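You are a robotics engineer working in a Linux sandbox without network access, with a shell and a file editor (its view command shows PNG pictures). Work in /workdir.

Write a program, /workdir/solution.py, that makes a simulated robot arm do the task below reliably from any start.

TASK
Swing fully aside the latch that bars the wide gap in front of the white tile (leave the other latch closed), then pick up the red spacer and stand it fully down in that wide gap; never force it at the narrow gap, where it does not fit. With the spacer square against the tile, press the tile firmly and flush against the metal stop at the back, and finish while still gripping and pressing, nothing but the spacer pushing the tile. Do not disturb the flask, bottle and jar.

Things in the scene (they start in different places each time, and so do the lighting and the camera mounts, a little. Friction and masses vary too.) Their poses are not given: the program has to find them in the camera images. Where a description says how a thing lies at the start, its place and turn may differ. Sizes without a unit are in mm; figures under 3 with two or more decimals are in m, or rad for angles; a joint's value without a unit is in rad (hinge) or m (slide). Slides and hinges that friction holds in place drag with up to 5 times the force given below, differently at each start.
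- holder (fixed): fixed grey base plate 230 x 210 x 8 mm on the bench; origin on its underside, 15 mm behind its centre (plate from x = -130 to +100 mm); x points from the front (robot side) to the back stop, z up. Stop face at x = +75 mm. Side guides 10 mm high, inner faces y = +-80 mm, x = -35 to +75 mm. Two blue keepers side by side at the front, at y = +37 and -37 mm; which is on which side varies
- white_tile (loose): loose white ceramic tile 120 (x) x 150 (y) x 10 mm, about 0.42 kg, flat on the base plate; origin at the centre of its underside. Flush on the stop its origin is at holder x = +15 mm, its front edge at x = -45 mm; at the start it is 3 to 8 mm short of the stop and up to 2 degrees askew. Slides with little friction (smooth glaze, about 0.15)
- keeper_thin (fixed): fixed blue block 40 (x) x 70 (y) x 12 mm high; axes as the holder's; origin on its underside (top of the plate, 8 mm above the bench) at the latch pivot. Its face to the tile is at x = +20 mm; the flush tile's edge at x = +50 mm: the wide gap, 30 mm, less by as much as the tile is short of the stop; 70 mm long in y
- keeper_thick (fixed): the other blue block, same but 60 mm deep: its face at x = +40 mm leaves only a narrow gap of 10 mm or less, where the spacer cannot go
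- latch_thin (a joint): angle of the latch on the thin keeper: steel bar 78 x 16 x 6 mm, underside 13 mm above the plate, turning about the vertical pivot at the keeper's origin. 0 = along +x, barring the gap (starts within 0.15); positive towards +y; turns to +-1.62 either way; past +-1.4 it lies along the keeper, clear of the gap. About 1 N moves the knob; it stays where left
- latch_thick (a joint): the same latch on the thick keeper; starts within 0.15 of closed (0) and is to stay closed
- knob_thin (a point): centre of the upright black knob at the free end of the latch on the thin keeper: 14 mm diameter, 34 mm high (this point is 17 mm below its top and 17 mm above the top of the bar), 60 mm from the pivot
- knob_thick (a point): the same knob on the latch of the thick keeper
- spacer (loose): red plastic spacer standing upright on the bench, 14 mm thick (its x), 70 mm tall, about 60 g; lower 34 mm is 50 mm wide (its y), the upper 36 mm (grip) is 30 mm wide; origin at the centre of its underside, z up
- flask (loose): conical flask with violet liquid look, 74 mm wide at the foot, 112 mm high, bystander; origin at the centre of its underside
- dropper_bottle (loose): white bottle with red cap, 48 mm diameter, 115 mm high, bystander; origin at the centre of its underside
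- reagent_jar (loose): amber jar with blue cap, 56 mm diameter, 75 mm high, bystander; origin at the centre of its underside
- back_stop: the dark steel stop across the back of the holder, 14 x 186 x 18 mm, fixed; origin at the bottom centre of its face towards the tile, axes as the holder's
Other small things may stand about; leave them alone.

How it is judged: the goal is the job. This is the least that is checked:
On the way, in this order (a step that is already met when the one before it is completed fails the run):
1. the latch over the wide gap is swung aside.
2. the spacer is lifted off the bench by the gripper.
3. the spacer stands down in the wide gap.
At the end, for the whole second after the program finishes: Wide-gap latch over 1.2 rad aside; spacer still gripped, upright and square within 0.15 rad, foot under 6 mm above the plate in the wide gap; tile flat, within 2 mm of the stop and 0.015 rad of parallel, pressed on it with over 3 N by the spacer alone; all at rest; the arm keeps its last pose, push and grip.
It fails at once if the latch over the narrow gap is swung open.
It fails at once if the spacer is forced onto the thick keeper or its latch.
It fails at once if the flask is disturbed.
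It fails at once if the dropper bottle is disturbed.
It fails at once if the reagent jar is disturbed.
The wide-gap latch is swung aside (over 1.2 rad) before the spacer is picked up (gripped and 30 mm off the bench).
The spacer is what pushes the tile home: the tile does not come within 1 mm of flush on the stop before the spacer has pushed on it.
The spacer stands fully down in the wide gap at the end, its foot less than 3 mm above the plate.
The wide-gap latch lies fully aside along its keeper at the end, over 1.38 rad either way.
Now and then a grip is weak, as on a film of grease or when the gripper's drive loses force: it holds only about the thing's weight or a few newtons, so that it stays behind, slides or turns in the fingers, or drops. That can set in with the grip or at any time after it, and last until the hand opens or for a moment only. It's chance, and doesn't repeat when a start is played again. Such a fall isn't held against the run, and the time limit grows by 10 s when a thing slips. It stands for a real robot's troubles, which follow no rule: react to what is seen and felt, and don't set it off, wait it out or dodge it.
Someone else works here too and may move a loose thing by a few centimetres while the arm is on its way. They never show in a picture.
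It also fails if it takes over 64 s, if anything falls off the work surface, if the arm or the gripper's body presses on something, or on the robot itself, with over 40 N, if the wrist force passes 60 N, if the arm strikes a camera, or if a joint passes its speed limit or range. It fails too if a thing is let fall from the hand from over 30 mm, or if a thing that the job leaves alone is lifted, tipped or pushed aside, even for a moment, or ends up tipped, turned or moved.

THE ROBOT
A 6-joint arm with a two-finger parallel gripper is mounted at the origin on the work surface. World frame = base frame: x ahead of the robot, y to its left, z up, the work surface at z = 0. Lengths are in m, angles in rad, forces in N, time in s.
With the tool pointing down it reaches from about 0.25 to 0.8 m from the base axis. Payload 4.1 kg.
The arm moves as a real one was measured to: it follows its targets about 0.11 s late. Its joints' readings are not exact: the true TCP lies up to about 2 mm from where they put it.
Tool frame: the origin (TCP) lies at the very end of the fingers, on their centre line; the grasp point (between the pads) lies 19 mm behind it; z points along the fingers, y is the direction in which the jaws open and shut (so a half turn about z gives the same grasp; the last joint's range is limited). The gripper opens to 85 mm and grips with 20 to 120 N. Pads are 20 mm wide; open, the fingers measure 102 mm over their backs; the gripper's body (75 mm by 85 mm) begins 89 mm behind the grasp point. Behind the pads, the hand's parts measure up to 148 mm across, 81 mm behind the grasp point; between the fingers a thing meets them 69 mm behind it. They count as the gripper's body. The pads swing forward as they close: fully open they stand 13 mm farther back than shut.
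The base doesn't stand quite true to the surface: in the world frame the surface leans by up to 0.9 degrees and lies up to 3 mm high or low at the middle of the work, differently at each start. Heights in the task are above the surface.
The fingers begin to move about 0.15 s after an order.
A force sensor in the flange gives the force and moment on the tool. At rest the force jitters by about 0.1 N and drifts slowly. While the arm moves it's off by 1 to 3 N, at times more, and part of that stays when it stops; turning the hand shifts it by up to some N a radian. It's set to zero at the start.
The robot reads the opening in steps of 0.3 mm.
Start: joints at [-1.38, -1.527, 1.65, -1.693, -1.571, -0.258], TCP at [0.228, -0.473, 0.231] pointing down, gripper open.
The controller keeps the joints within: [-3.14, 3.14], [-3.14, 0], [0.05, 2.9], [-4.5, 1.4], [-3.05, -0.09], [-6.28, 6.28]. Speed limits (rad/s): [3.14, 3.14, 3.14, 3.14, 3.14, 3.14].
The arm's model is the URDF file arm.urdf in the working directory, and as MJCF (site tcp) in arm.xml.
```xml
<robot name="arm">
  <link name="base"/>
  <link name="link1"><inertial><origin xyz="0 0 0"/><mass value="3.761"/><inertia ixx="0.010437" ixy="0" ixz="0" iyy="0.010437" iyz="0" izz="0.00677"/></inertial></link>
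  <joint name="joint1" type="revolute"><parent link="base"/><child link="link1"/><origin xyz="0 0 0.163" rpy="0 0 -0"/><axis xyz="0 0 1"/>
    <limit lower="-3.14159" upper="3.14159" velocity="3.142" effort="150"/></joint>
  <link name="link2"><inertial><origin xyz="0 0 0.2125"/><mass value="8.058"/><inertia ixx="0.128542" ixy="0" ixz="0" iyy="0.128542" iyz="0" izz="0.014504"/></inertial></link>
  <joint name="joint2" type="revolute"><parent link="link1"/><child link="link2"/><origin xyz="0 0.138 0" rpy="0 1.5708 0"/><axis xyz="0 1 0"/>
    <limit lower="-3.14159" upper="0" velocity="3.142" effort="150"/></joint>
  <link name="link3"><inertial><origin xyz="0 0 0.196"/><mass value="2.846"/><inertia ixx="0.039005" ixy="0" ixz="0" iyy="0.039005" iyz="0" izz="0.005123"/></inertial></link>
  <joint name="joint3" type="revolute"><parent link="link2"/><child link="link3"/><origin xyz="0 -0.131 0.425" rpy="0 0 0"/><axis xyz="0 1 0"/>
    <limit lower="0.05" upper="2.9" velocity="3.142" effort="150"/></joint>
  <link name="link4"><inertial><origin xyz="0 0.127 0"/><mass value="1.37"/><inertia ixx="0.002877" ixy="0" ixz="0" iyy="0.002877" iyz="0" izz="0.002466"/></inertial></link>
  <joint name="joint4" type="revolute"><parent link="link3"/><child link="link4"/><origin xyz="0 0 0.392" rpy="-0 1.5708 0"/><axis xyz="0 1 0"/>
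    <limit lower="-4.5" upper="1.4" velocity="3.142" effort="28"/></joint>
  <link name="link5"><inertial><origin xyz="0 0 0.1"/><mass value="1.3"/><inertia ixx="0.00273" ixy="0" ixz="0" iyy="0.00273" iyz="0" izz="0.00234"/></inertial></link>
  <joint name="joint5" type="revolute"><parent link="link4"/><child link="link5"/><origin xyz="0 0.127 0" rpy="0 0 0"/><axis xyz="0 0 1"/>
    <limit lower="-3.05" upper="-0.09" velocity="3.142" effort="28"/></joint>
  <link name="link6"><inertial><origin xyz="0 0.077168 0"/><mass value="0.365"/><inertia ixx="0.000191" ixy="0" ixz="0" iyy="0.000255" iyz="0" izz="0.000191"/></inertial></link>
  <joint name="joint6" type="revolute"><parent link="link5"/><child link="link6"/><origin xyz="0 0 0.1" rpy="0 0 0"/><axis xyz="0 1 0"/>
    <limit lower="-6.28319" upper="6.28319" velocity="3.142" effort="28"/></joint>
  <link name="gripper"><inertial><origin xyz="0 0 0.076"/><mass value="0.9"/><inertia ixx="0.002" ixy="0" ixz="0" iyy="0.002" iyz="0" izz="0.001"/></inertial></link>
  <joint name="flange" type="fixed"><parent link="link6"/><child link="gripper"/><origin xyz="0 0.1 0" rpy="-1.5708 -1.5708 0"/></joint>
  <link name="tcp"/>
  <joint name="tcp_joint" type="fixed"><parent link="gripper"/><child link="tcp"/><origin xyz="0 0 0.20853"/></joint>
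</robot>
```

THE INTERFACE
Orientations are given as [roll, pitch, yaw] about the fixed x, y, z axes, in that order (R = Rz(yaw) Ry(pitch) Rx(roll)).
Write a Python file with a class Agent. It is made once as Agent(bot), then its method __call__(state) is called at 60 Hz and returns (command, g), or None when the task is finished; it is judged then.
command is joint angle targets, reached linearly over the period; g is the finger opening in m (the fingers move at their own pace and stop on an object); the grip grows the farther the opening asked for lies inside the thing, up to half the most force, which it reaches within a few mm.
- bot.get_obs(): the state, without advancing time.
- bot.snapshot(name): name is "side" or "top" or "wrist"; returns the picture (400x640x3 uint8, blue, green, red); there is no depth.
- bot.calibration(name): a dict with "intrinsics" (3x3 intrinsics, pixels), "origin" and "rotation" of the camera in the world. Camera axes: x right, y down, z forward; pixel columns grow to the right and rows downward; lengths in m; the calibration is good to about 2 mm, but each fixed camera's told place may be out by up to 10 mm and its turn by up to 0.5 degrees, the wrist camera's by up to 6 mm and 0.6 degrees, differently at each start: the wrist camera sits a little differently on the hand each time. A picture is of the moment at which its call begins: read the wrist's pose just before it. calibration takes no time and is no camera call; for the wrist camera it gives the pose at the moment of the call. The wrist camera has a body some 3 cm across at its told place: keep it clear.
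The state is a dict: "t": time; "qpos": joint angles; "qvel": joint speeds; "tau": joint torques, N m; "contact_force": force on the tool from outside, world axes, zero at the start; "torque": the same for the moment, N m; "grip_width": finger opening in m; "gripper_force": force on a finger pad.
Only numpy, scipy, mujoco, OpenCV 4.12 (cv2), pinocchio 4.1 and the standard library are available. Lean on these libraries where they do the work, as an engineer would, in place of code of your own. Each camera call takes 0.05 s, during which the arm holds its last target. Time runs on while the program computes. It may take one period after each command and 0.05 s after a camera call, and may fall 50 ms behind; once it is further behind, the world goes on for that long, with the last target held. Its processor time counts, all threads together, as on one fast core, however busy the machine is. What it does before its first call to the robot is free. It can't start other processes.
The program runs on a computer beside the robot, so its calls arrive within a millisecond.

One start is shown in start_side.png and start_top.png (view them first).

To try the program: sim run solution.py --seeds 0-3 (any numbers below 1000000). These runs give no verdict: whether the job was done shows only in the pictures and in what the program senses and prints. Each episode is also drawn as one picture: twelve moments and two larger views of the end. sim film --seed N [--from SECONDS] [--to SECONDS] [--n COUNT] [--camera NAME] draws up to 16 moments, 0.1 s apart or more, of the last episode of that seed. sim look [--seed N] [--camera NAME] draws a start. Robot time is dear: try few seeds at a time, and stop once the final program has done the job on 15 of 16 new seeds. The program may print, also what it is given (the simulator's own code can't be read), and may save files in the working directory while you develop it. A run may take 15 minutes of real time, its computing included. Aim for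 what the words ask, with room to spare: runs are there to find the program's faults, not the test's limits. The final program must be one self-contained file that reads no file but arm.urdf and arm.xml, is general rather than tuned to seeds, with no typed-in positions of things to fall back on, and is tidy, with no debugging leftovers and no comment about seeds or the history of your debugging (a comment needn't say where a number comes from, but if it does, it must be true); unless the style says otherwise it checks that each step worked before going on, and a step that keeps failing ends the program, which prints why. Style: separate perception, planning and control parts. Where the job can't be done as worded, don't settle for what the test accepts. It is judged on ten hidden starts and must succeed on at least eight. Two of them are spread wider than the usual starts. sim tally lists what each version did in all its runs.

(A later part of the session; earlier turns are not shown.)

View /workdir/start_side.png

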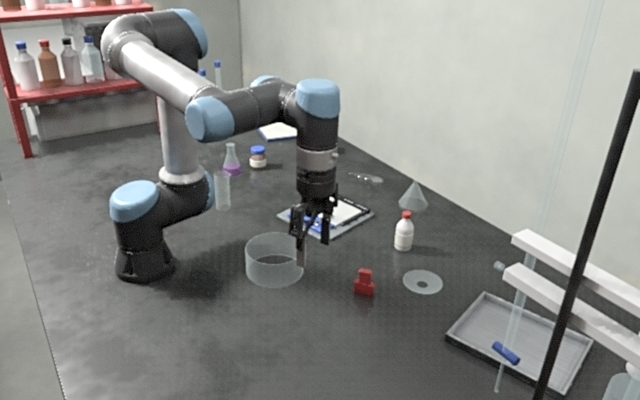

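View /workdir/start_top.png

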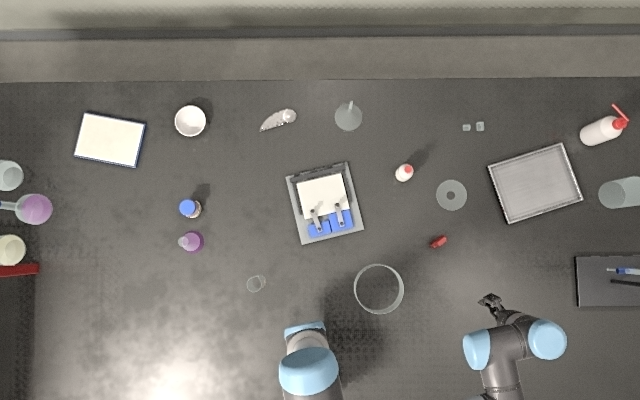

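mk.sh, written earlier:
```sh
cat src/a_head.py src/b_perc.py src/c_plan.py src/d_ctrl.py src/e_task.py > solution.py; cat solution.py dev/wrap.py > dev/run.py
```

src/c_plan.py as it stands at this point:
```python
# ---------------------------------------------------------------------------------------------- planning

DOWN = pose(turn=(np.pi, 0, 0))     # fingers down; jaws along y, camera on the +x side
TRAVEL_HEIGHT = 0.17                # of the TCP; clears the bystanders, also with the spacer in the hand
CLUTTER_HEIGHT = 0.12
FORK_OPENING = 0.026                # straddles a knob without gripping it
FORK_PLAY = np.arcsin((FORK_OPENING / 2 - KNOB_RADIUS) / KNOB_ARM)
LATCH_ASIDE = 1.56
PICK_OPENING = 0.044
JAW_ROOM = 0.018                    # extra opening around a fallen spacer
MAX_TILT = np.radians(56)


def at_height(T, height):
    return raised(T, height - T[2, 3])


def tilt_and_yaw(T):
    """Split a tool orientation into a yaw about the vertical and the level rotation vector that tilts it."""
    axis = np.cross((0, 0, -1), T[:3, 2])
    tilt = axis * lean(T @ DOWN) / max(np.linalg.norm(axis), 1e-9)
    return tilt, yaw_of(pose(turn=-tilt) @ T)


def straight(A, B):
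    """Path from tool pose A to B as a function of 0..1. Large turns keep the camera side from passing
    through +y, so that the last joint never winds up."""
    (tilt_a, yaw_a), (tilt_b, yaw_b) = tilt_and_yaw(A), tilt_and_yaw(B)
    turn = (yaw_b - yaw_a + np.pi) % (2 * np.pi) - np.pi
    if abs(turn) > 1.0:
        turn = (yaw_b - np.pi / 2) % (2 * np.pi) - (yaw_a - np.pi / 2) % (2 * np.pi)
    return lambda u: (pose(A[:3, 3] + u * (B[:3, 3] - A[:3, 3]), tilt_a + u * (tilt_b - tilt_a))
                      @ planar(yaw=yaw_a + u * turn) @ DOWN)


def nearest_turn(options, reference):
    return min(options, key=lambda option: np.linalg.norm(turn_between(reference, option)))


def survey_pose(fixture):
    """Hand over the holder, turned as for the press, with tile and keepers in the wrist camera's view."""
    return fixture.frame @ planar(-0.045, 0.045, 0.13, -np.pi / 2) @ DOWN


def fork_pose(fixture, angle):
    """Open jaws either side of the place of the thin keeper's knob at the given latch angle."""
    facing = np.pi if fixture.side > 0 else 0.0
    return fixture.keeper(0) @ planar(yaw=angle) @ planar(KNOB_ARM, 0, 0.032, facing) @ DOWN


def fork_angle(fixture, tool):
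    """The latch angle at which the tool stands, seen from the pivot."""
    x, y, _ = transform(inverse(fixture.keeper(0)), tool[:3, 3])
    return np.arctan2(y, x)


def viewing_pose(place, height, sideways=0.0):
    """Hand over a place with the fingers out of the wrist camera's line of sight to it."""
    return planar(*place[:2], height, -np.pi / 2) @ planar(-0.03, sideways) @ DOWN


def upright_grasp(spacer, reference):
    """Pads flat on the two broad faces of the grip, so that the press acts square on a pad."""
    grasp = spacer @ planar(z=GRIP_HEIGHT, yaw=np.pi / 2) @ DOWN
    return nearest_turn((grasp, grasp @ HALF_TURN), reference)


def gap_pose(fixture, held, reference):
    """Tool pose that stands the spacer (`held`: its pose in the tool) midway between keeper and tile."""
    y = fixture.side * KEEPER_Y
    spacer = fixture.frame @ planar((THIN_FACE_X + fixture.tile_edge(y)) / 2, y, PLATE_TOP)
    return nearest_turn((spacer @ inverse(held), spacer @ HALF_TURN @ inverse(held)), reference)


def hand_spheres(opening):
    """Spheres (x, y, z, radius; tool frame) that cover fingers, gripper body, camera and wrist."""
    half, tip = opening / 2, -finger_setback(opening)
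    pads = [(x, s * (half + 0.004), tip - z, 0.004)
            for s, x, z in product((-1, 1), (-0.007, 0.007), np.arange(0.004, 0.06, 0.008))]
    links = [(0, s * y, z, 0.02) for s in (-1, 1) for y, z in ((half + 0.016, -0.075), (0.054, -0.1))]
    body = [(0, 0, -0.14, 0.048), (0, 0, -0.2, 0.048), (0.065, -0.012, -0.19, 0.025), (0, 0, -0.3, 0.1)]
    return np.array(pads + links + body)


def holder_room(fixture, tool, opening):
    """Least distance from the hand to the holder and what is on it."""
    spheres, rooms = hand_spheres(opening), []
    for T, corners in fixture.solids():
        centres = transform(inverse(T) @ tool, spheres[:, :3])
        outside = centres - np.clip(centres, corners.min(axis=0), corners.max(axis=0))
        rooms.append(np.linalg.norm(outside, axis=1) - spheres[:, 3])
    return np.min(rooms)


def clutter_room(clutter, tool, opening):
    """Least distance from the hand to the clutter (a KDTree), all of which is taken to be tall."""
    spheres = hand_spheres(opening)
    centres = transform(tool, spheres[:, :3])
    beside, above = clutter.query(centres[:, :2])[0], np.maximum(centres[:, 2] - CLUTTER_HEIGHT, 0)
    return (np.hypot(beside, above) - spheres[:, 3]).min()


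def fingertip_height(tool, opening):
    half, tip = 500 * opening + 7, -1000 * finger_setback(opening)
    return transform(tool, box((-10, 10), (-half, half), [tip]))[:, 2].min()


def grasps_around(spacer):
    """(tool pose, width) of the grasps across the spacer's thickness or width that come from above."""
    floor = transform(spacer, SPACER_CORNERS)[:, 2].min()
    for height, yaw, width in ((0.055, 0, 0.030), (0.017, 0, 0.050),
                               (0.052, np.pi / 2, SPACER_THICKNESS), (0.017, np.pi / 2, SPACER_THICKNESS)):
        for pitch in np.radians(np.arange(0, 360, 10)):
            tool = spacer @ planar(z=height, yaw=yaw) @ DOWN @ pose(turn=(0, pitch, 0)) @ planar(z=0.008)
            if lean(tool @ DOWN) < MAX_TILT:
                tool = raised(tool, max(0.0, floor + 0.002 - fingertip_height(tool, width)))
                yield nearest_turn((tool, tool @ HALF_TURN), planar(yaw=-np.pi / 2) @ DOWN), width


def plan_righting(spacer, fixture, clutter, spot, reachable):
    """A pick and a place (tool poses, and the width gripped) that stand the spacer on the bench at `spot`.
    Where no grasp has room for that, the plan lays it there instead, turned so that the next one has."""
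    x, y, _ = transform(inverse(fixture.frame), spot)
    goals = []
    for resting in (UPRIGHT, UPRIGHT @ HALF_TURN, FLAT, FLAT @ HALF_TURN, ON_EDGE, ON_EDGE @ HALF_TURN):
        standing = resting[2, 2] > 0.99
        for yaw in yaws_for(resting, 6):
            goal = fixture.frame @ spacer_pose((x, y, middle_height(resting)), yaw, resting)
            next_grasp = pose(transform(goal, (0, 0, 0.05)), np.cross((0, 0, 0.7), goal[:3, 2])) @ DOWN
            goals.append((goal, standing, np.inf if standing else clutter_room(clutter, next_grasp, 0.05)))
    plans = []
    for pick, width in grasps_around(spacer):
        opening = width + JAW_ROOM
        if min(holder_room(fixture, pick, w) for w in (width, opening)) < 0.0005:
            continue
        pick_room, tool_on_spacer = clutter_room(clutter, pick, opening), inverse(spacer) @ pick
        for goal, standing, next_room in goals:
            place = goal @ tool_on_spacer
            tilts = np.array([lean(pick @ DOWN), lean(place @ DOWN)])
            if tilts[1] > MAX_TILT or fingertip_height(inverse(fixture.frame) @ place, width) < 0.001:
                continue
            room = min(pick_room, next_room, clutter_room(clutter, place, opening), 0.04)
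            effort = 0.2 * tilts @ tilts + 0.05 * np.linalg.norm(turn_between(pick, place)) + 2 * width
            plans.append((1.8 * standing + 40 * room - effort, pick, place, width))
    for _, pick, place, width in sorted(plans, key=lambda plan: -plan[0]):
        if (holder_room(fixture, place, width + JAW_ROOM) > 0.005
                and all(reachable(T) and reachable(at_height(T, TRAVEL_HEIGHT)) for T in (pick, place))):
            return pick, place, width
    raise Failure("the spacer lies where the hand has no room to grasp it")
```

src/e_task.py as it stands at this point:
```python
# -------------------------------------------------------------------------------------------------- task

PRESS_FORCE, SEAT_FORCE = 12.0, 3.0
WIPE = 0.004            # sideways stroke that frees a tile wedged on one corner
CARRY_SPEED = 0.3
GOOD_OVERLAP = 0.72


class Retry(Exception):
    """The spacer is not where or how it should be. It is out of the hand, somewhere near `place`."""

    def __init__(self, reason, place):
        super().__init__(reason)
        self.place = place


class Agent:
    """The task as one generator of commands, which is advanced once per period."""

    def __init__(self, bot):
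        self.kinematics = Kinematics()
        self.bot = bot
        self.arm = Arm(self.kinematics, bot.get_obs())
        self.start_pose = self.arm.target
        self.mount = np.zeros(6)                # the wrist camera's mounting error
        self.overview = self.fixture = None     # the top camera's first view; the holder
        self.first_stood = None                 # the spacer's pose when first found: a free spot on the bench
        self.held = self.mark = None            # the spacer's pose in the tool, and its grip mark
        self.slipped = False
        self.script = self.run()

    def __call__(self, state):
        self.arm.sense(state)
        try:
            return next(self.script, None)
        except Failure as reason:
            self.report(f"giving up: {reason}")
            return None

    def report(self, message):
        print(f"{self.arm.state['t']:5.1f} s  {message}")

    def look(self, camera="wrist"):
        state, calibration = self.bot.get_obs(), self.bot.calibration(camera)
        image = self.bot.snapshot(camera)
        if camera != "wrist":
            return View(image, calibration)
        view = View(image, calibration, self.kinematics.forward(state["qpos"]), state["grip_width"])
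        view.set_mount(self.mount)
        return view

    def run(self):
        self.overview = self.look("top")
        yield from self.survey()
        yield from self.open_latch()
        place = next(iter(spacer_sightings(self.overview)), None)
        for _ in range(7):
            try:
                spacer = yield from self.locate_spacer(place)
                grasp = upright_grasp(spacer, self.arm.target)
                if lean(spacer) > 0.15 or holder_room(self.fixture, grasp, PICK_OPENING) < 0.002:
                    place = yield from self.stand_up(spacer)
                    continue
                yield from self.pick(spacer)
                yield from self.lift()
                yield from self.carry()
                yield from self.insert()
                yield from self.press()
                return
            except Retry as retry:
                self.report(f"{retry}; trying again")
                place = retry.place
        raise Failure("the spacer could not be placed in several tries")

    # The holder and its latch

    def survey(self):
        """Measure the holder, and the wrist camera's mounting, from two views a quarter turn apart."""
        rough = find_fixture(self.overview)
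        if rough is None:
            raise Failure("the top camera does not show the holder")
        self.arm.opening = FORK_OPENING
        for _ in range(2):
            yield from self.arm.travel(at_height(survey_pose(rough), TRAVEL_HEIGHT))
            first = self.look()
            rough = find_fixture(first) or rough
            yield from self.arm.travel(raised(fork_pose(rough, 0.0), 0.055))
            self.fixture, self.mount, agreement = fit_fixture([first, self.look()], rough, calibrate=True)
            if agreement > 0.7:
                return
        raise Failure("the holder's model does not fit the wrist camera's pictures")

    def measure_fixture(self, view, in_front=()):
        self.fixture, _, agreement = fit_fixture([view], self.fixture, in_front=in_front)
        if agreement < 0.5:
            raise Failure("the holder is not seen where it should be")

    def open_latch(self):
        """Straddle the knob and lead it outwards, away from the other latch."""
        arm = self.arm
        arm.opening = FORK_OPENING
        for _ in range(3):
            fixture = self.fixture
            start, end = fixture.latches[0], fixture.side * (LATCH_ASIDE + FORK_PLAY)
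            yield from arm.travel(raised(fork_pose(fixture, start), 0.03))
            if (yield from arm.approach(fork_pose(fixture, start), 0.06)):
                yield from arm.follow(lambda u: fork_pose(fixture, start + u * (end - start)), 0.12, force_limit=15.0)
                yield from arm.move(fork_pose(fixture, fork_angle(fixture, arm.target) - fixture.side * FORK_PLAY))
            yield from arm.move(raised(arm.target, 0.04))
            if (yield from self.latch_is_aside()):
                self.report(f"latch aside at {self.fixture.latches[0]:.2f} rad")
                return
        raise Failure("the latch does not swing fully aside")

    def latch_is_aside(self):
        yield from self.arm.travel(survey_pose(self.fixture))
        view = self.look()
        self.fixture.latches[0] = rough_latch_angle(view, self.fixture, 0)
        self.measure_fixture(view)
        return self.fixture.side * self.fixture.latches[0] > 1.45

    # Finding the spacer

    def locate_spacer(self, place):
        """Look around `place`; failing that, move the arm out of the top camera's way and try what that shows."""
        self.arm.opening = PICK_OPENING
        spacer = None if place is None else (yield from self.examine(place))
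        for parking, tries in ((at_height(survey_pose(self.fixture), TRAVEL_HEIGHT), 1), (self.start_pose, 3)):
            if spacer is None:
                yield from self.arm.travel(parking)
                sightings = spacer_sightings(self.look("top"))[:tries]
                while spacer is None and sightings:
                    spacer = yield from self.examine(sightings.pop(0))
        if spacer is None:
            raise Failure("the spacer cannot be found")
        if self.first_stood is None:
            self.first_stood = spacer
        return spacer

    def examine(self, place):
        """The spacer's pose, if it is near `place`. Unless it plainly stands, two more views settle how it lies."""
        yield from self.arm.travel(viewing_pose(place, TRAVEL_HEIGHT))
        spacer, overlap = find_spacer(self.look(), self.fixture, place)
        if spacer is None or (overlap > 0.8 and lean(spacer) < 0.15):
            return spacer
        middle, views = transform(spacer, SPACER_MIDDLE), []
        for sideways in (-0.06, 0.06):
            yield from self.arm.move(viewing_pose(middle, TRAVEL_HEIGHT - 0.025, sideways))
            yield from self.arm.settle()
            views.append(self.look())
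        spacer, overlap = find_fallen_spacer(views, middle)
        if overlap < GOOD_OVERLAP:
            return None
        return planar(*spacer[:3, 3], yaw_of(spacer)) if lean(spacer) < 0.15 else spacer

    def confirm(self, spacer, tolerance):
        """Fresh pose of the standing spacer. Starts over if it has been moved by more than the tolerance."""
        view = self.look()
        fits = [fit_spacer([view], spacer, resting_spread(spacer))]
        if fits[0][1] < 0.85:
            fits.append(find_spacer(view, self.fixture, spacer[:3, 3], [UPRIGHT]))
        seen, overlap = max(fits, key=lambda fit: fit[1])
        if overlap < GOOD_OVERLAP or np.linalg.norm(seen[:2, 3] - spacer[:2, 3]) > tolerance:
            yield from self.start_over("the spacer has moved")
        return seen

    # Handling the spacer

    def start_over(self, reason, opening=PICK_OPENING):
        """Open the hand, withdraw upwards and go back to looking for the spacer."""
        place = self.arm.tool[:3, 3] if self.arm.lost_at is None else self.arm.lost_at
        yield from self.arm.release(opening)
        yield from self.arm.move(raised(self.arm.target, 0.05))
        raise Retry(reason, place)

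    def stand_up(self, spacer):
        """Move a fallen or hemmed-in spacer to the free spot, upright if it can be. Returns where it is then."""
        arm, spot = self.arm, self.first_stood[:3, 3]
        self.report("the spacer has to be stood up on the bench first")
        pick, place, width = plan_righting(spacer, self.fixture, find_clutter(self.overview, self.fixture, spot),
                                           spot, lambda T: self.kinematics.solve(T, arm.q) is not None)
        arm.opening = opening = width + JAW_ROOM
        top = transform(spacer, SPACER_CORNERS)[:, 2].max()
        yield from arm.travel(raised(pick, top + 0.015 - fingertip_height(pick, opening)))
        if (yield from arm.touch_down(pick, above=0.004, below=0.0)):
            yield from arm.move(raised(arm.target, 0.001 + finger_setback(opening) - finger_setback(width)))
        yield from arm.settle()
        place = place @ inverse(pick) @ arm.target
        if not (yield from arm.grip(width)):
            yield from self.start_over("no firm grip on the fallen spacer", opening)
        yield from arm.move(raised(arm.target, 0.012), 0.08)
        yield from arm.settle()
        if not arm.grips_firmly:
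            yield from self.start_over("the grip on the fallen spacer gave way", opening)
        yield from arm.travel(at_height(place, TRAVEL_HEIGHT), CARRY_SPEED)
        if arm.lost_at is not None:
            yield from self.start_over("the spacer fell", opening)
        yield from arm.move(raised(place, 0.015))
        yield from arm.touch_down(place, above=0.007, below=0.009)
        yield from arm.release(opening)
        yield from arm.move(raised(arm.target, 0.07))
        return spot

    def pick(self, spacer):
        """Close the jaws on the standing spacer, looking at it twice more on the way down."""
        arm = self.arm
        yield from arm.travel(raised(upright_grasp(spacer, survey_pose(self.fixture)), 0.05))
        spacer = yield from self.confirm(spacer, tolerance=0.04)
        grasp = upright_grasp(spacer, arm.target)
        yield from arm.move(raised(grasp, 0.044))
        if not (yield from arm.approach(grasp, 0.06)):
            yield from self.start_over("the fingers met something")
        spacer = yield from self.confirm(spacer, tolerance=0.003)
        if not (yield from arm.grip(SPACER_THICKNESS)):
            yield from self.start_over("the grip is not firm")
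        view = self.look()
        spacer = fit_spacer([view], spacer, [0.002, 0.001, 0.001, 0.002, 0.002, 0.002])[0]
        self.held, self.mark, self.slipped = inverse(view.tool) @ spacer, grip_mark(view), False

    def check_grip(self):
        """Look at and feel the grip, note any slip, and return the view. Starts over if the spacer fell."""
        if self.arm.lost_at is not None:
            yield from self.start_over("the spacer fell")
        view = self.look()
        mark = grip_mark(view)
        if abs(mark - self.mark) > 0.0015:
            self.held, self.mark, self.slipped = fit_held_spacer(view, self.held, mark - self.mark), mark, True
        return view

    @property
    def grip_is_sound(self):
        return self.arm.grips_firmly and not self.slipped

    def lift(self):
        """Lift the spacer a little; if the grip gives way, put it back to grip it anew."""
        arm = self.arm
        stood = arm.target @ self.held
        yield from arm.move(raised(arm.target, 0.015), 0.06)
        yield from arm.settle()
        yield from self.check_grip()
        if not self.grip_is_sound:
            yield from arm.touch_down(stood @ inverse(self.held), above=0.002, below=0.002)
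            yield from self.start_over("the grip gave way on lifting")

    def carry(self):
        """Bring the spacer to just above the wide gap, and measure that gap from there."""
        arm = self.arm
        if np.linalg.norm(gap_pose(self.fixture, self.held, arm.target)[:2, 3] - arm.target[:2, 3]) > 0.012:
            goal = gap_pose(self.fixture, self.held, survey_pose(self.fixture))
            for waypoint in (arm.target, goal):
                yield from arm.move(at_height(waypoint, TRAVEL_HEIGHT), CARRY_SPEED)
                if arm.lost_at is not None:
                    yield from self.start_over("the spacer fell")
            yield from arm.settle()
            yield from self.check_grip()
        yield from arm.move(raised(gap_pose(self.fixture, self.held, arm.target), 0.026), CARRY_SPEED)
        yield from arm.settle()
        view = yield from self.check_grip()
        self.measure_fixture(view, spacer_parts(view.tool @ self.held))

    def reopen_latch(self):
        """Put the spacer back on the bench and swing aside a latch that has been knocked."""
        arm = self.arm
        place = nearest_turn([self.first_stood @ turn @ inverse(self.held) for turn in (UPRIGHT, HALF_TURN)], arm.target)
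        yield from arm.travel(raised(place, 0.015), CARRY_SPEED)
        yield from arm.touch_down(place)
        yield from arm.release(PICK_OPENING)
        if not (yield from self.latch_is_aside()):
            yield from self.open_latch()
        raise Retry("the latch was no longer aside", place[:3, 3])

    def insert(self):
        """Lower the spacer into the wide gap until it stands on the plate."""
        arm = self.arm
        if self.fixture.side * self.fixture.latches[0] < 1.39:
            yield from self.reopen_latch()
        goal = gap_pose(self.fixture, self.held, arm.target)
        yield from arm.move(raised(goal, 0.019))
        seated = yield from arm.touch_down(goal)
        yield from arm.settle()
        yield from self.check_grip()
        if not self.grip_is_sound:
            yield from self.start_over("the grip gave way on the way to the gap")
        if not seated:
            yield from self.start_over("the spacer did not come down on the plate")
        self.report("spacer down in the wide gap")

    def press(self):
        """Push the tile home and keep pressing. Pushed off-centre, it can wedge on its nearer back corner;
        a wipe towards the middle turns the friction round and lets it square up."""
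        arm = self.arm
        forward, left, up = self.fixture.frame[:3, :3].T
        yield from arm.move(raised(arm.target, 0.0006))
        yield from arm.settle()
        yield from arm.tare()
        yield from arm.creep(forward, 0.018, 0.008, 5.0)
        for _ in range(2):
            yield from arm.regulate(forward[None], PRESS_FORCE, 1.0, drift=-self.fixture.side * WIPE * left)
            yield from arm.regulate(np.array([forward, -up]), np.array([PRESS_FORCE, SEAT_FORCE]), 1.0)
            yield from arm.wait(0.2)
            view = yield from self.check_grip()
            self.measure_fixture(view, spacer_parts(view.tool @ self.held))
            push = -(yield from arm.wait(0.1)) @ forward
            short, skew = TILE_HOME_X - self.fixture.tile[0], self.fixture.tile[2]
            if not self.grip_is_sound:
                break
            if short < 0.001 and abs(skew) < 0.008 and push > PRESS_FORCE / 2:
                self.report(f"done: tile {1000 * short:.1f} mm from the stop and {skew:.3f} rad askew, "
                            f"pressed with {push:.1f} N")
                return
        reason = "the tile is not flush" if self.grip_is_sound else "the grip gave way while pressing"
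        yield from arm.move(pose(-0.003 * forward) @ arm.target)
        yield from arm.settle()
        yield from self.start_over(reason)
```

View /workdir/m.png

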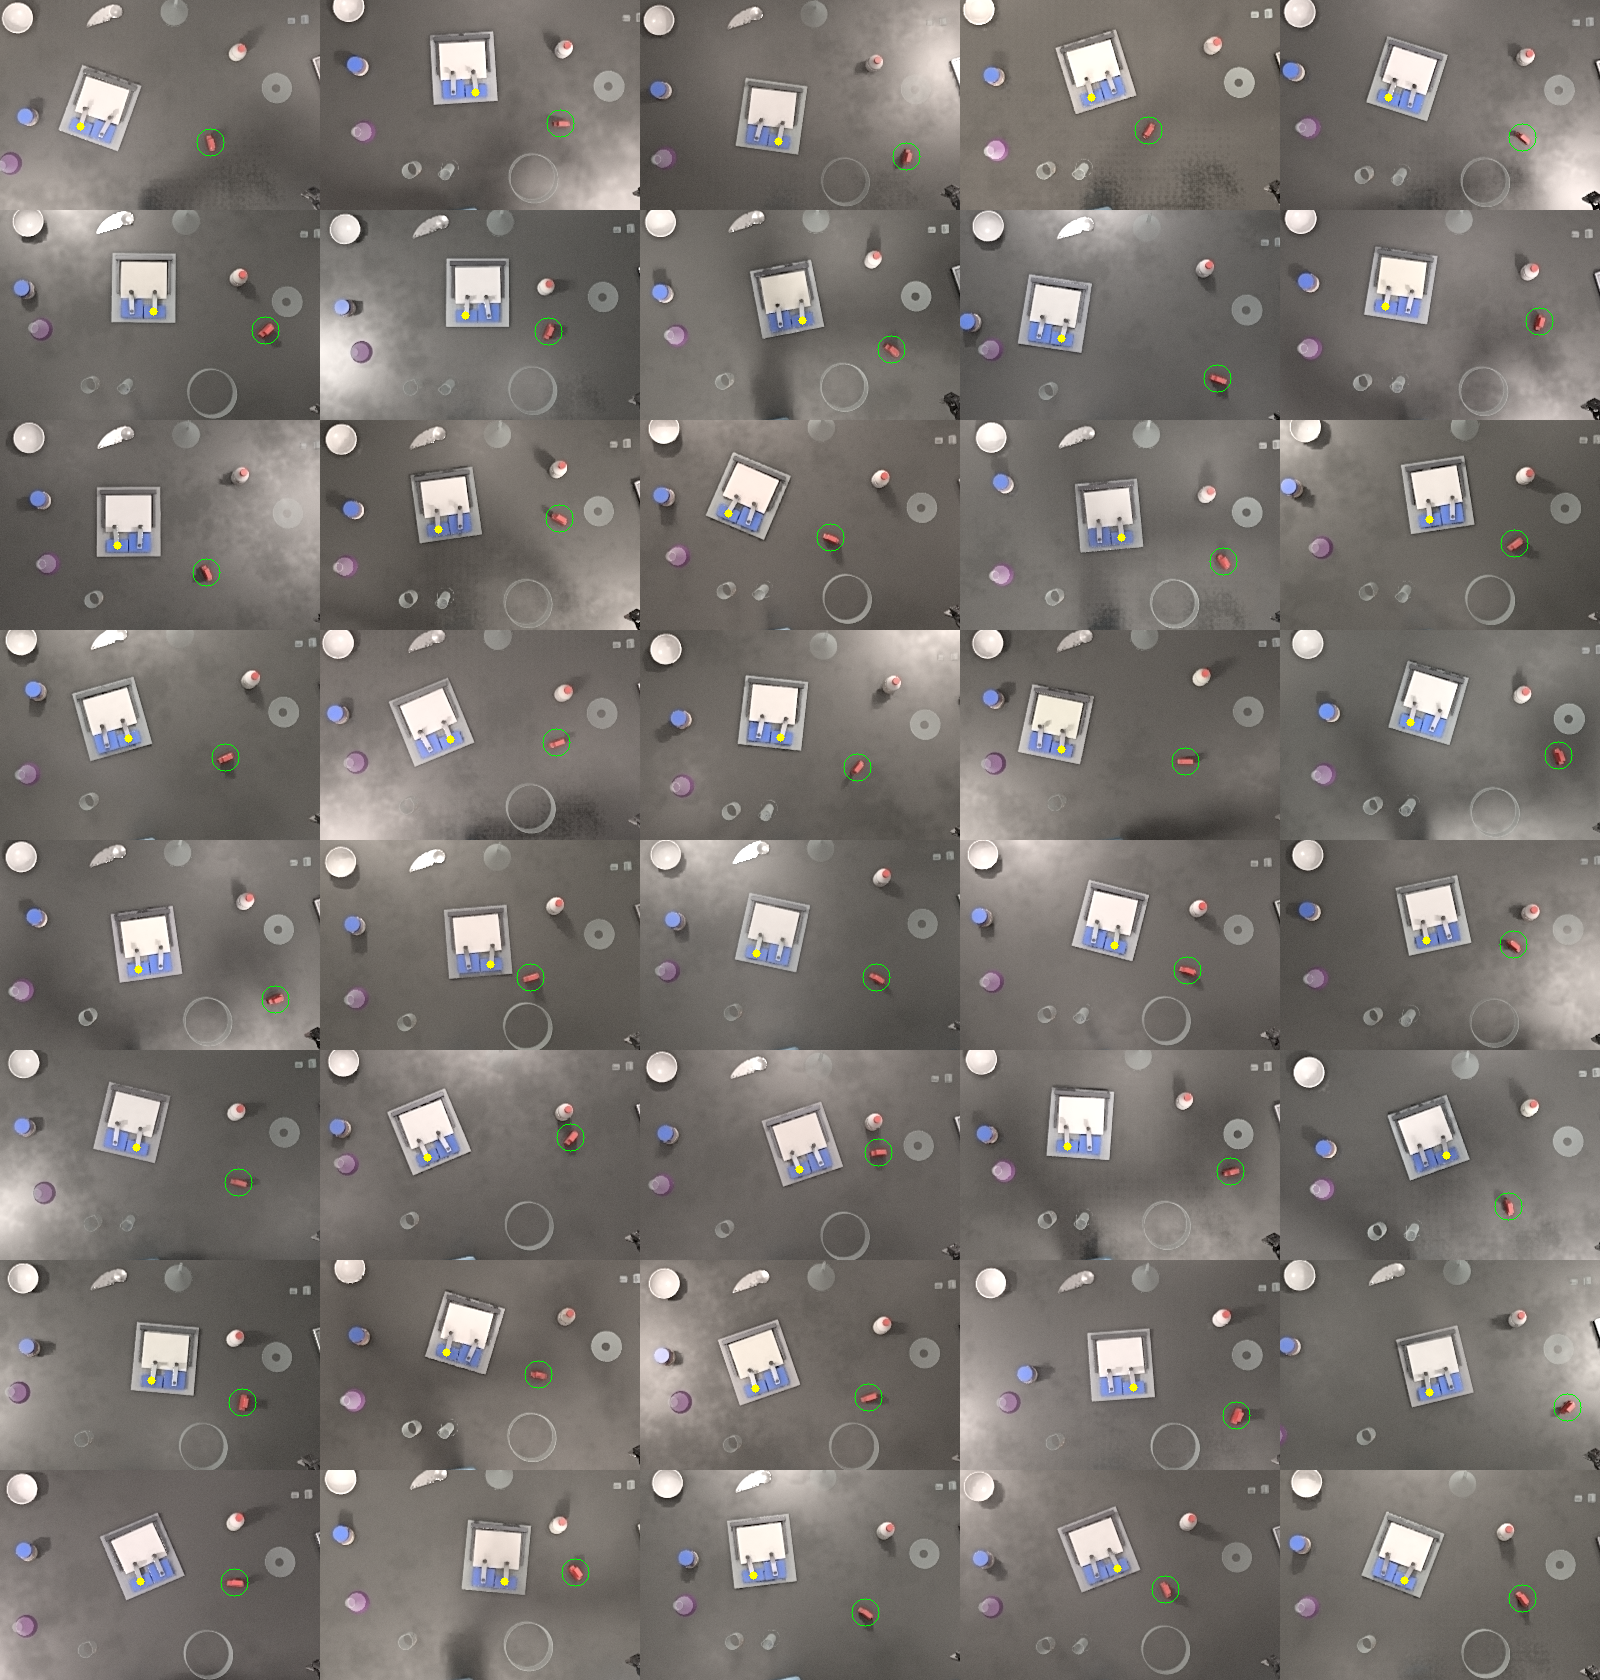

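```bash
cd /workdir; sed -i 's/^PICK_OPENING = 0.044/PICK_OPENING = 0.038/' src/c_plan.py; sed -i 's/abs(mark - self.mark) > 0.0015/abs(mark - self.mark) > 0.002/' src/e_task.py; sh mk.sh; sim run dev/run.py --seeds 126-127; sim run dev/run.py --seeds 14 | grep -v drawn; sed -i 's/^LO,HI=.*/LO,HI=0.6,0.995/' dev/drop.py; cat dev/run.py dev/drop.py > dev/rund.py; sim run dev/rund.py --seeds 16-20
```

```text
seed 126: ran (27.9 s, 0.18 s of it while the program computed)
  peaks (forces smoothed over 0.04 s; joint_speed as a share of its limit): {'wrist_N': 15.95, 'joint_speed': 0.69}; upsets: ['spacer was moved 18 mm at 10.7 s']
  printed:
      9.0 s  latch aside at 1.55 rad
             find_spacer [ 0.5742 -0.3254  0.0011] up=[-0.0016 -0.0051  1.    ] 0.91
     22.4 s  spacer down in the wide gap
     26.6 s  done: tile -0.4 mm from the stop and 0.003 rad askew, pressed with 11.7 N
    log data/r27017.pkl t=26.6 [-16.25 -16.25 -16.25 -15.75 -15.75 -15.75]
seed 127: ran (25.07 s, 0.19 s of it while the program computed)
  peaks (forces smoothed over 0.04 s; joint_speed as a share of its limit): {'wrist_N': 14.45, 'joint_speed': 0.69}
  printed:
      8.5 s  latch aside at 1.54 rad
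             find_spacer [ 0.5584 -0.3097 -0.0032] up=[0.0139 0.0039 0.9999] 0.94
     19.5 s  spacer down in the wide gap
     23.8 s  done: tile -0.3 mm from the stop and 0.002 rad askew, pressed with 11.4 N
    log data/r20433.pkl t=23.8 [-15.25 -15.25 -15.25 -14.5  -14.5  -14.75]
seed 126 drawn, picture: /workdir/pics/film_29_126.png
seed 127 drawn, picture: /workdir/pics/film_29_127.png
2 run
seed 14: ran (42.01 s, 0.09 s of it while the program computed)
  peaks (forces smoothed over 0.04 s; joint_speed as a share of its limit): {'wrist_N': 15.21, 'joint_speed': 0.69}
  printed:
      9.0 s  latch aside at 1.54 rad
             find_spacer [ 0.42   -0.3293 -0.0006] up=[ 0.0064 -0.0092  0.9999] 0.96
             find_spacer [ 0.4065 -0.329  -0.0008] up=[-0.0095 -0.0061  0.9999] 0.66
     22.2 s  spacer down in the wide gap
     29.7 s  the tile is not flush; trying again
             find_spacer [0.5029 0.1392 0.0071] up=[ 0.0101 -0.0045  0.9999] 0.93
     36.9 s  spacer down in the wide gap
     40.7 s  done: tile -0.1 mm from the stop and 0.004 rad askew, pressed with 11.3 N
    log data/r78634.pkl t=40.7 [-15.5  -15.5  -15.25 -15.   -15.   -15.   -15.   -14.75 -14.75 -14.75 -14.75 -14.75]
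1 run
seed 16: ran (25.19 s, 0.34 s of it while the program computed)
  peaks (forces smoothed over 0.04 s; joint_speed as a share of its limit): {'wrist_N': 7.03, 'joint_speed': 0.69}; upsets: ['spacer was moved 20 mm at 0.7 s']
  printed:
     10.1 s  latch aside at -1.57 rad
             find_spacer [ 0.4291 -0.4265  0.    ] up=[ 0.0032 -0.0031  1.    ] 0.90
    inject drop 19.6333 [ 0.512  -0.0663  0.17  ]
     21.1 s  the spacer fell; trying again
             find_spacer [ 0.5096 -0.0379  0.0268] up=[-1.     -0.0031  0.0038] 0.96
             find_fallen_spacer [ 0.5098 -0.0387  0.0293] up=[-0.8464  0.5215  0.1078] 0.93
     23.6 s  the spacer has to be stood up on the bench first
     23.6 s  giving up: the spacer lies where the hand has no room to grasp it
    log data/r03755.pkl t=23.6 [-15.5 -15.5]
seed 17: stopped at 74.00 s: out of time (74.0 s, 1.21 s of it while the program computed)
  peaks (forces smoothed over 0.04 s; joint_speed as a share of its limit): {'wrist_N': 4.34, 'joint_speed': 0.69}
  printed:
      8.8 s  latch aside at 1.50 rad
             find_spacer [ 0.4754 -0.416  -0.0036] up=[ 0.0075 -0.0127  0.9999] 0.96
             fit_held_spacer (array([-0.0001,  0.0002,  0.0446]), array([-0.0045, -0.0038, -1.    ]))
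     17.3 s  the grip gave way on lifting; trying again
             find_spacer [ 0.4752 -0.4154 -0.0036] up=[ 0.0081 -0.0125  0.9999] 0.93
    inject drop 25.5417 [ 0.561  -0.0728  0.17  ]
     27.3 s  the spacer fell; trying again
             find_spacer [0.611  0.166  0.0286] up=[ 0.0107  0.9999 -0.0099] 0.94
             find_fallen_spacer [0.608  0.1049 0.0394] up=[-0.0178  0.9657 -0.2591] 0.71
             find_spacer [0.6082 0.1026 0.0281] up=[-0.0109  0.9999  0.0097] 0.88
             find_fallen_spacer [0.6079 0.1047 0.0394] up=[-0.0169  0.9649 -0.262 ] 0.73
     34.1 s  the spacer has to be stood up on the bench first
             plan_righting (array([0.6076, 0.1528, 0.0181]), array([ 0.0203, -0.2617, -0.9649]), array([ 0.4543, -0.4136,  0.0132]), array([ 0.0108,  0.0098, -0.9999]), 0.014)
             find_spacer [ 0.5065 -0.4197  0.0217] up=[-0.0118  0.9999 -0.0093] 0.96
             find_fallen_spacer [ 0.5065 -0.4198  0.0218] up=[-0.0317  0.9994  0.0144] 0.87
     51.1 s  the spacer has to be stood up on the bench first
             plan_righting (array([ 0.461 , -0.4132,  0.0173]), array([ 0.7521, -0.0859, -0.6534]), array([ 0.478 , -0.4123,  0.0423]), array([ 0.3948,  0.521 , -0.7568]), 0.014)
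    log data/r83489.pkl t=63.6 [-14.5 -11.5 -14.5 -14.5]
    log data/r83489.pkl t=65.4 [-14.5 -11.5 -14.5 -14.5]
             find_spacer [ 0.4745 -0.416  -0.0036] up=[-0.0018 -0.0143  0.9999] 0.92
    log data/r83489.pkl t=67.2 [-14.5 -11.5 -14.5 -14.5]
    log data/r83489.pkl t=69.0 [-14.5 -11.5 -14.5 -14.5 -14.5]
    log data/r83489.pkl t=70.8 [-14.5 -11.5 -14.5 -14.5 -14.5 -14.5]
    log data/r83489.pkl t=72.6 [-14.5 -11.5 -14.5 -14.5 -14.5 -14.5]
seed 18: stopped at 26.62 s: the force at the wrist passed 60 N (26.62 s, 0.33 s of it while the program computed)
  peaks (forces smoothed over 0.04 s; joint_speed as a share of its limit): {'wrist_N': 68.03, 'joint_speed': 0.69}; upsets: ['spacer was moved 35 mm at 10.8 s']
  printed:
      9.0 s  latch aside at 1.53 rad
             find_spacer [ 0.497  -0.314   0.0016] up=[-0.0141 -0.0072  0.9999] 0.95
    inject drop 17.9667 [0.4708 0.0591 0.17  ]
     20.0 s  the spacer fell; trying again
             find_spacer [0.4499 0.1587 0.0163] up=[-0.9999 -0.0142  0.0073] 0.95
             find_fallen_spacer [0.4507 0.156  0.0281] up=[-0.9997  0.0237 -0.0102] 0.93
     22.4 s  the spacer has to be stood up on the bench first
             plan_righting (array([0.4587, 0.174 , 0.0229]), array([ 0.1174,  0.3118, -0.9429]), array([ 0.5057, -0.3068,  0.0037]), array([-0.247 , -0.2193, -0.9439]), 0.05)
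seed 19: ran (24.91 s, 0.44 s of it while the program computed)
  peaks (forces smoothed over 0.04 s; joint_speed as a share of its limit): {'wrist_N': 6.11, 'joint_speed': 0.68}
  printed:
      9.5 s  latch aside at 1.53 rad
             find_spacer [ 0.4238 -0.2065 -0.0038] up=[ 0.012  -0.0028  0.9999] 0.95
    inject drop 18.5833 [0.5336 0.145  0.17  ]
     20.6 s  the spacer fell; trying again
             find_spacer [0.5611 0.296  0.0257] up=[-0.9999 -0.0031  0.012 ] 0.90
             find_fallen_spacer [0.5608 0.2941 0.0315] up=[-0.8309  0.5338 -0.1571] 0.93
     23.3 s  the spacer has to be stood up on the bench first
     23.3 s  giving up: the spacer lies where the hand has no room to grasp it
    log data/r92327.pkl t=23.3 [-15.5 -15.5]
seed 20: ran (59.91 s, 0.39 s of it while the program computed)
  peaks (forces smoothed over 0.04 s; joint_speed as a share of its limit): {'wrist_N': 14.28, 'joint_speed': 0.69}; upsets: ['spacer was moved 26 mm at 0.8 s']
  printed:
      8.8 s  latch aside at 1.53 rad
             find_spacer [ 0.4007 -0.3073 -0.0003] up=[-0.0116  0.0026  0.9999] 0.93
    inject drop 17.225 [ 0.5016 -0.0072  0.17  ]
     19.0 s  the spacer fell; trying again
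             find_spacer [0.6369 0.1914 0.026 ] up=[ 0.0061  0.9999 -0.0108] 0.76
             find_fallen_spacer [0.6295 0.2084 0.0068] up=[-0.9904 -0.1333  0.0364] 0.97
     21.6 s  the spacer has to be stood up on the bench first
             plan_righting (array([0.5819, 0.1929, 0.0068]), array([ 0.5482,  0.2964, -0.7821]), array([ 0.3981, -0.3076,  0.0498]), array([-0.6521, -0.3912, -0.6494]), 0.03)
             find_spacer [ 0.4009 -0.3068 -0.0002] up=[ 0.0069 -0.01    0.9999] 0.96
             fit_held_spacer (array([0.0003, 0.001 , 0.0518]), array([-0.0167, -0.0025, -0.9999]))
     43.1 s  the grip gave way on lifting; trying again
             find_spacer [ 0.4007 -0.3071 -0.0002] up=[ 0.0069 -0.01    0.9999] 0.97
     54.5 s  spacer down in the wide gap
     58.6 s  done: tile -0.3 mm from the stop and 0.003 rad askew, pressed with 11.4 N
    log data/r30409.pkl t=58.6 [-15.5  -15.5  -15.25  -8.5  -15.5  -15.5  -14.75 -14.25 -14.25 -14.25]
seed 16 drawn, picture: /workdir/pics/film_35_16.png
seed 17 drawn, picture: /workdir/pics/film_35_17.png
seed 18 drawn, picture: /workdir/pics/film_35_18.png
seed 19 drawn, picture: /workdir/pics/film_35_19.png
seed 20 drawn, picture: /workdir/pics/film_35_20.png
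5 run
```

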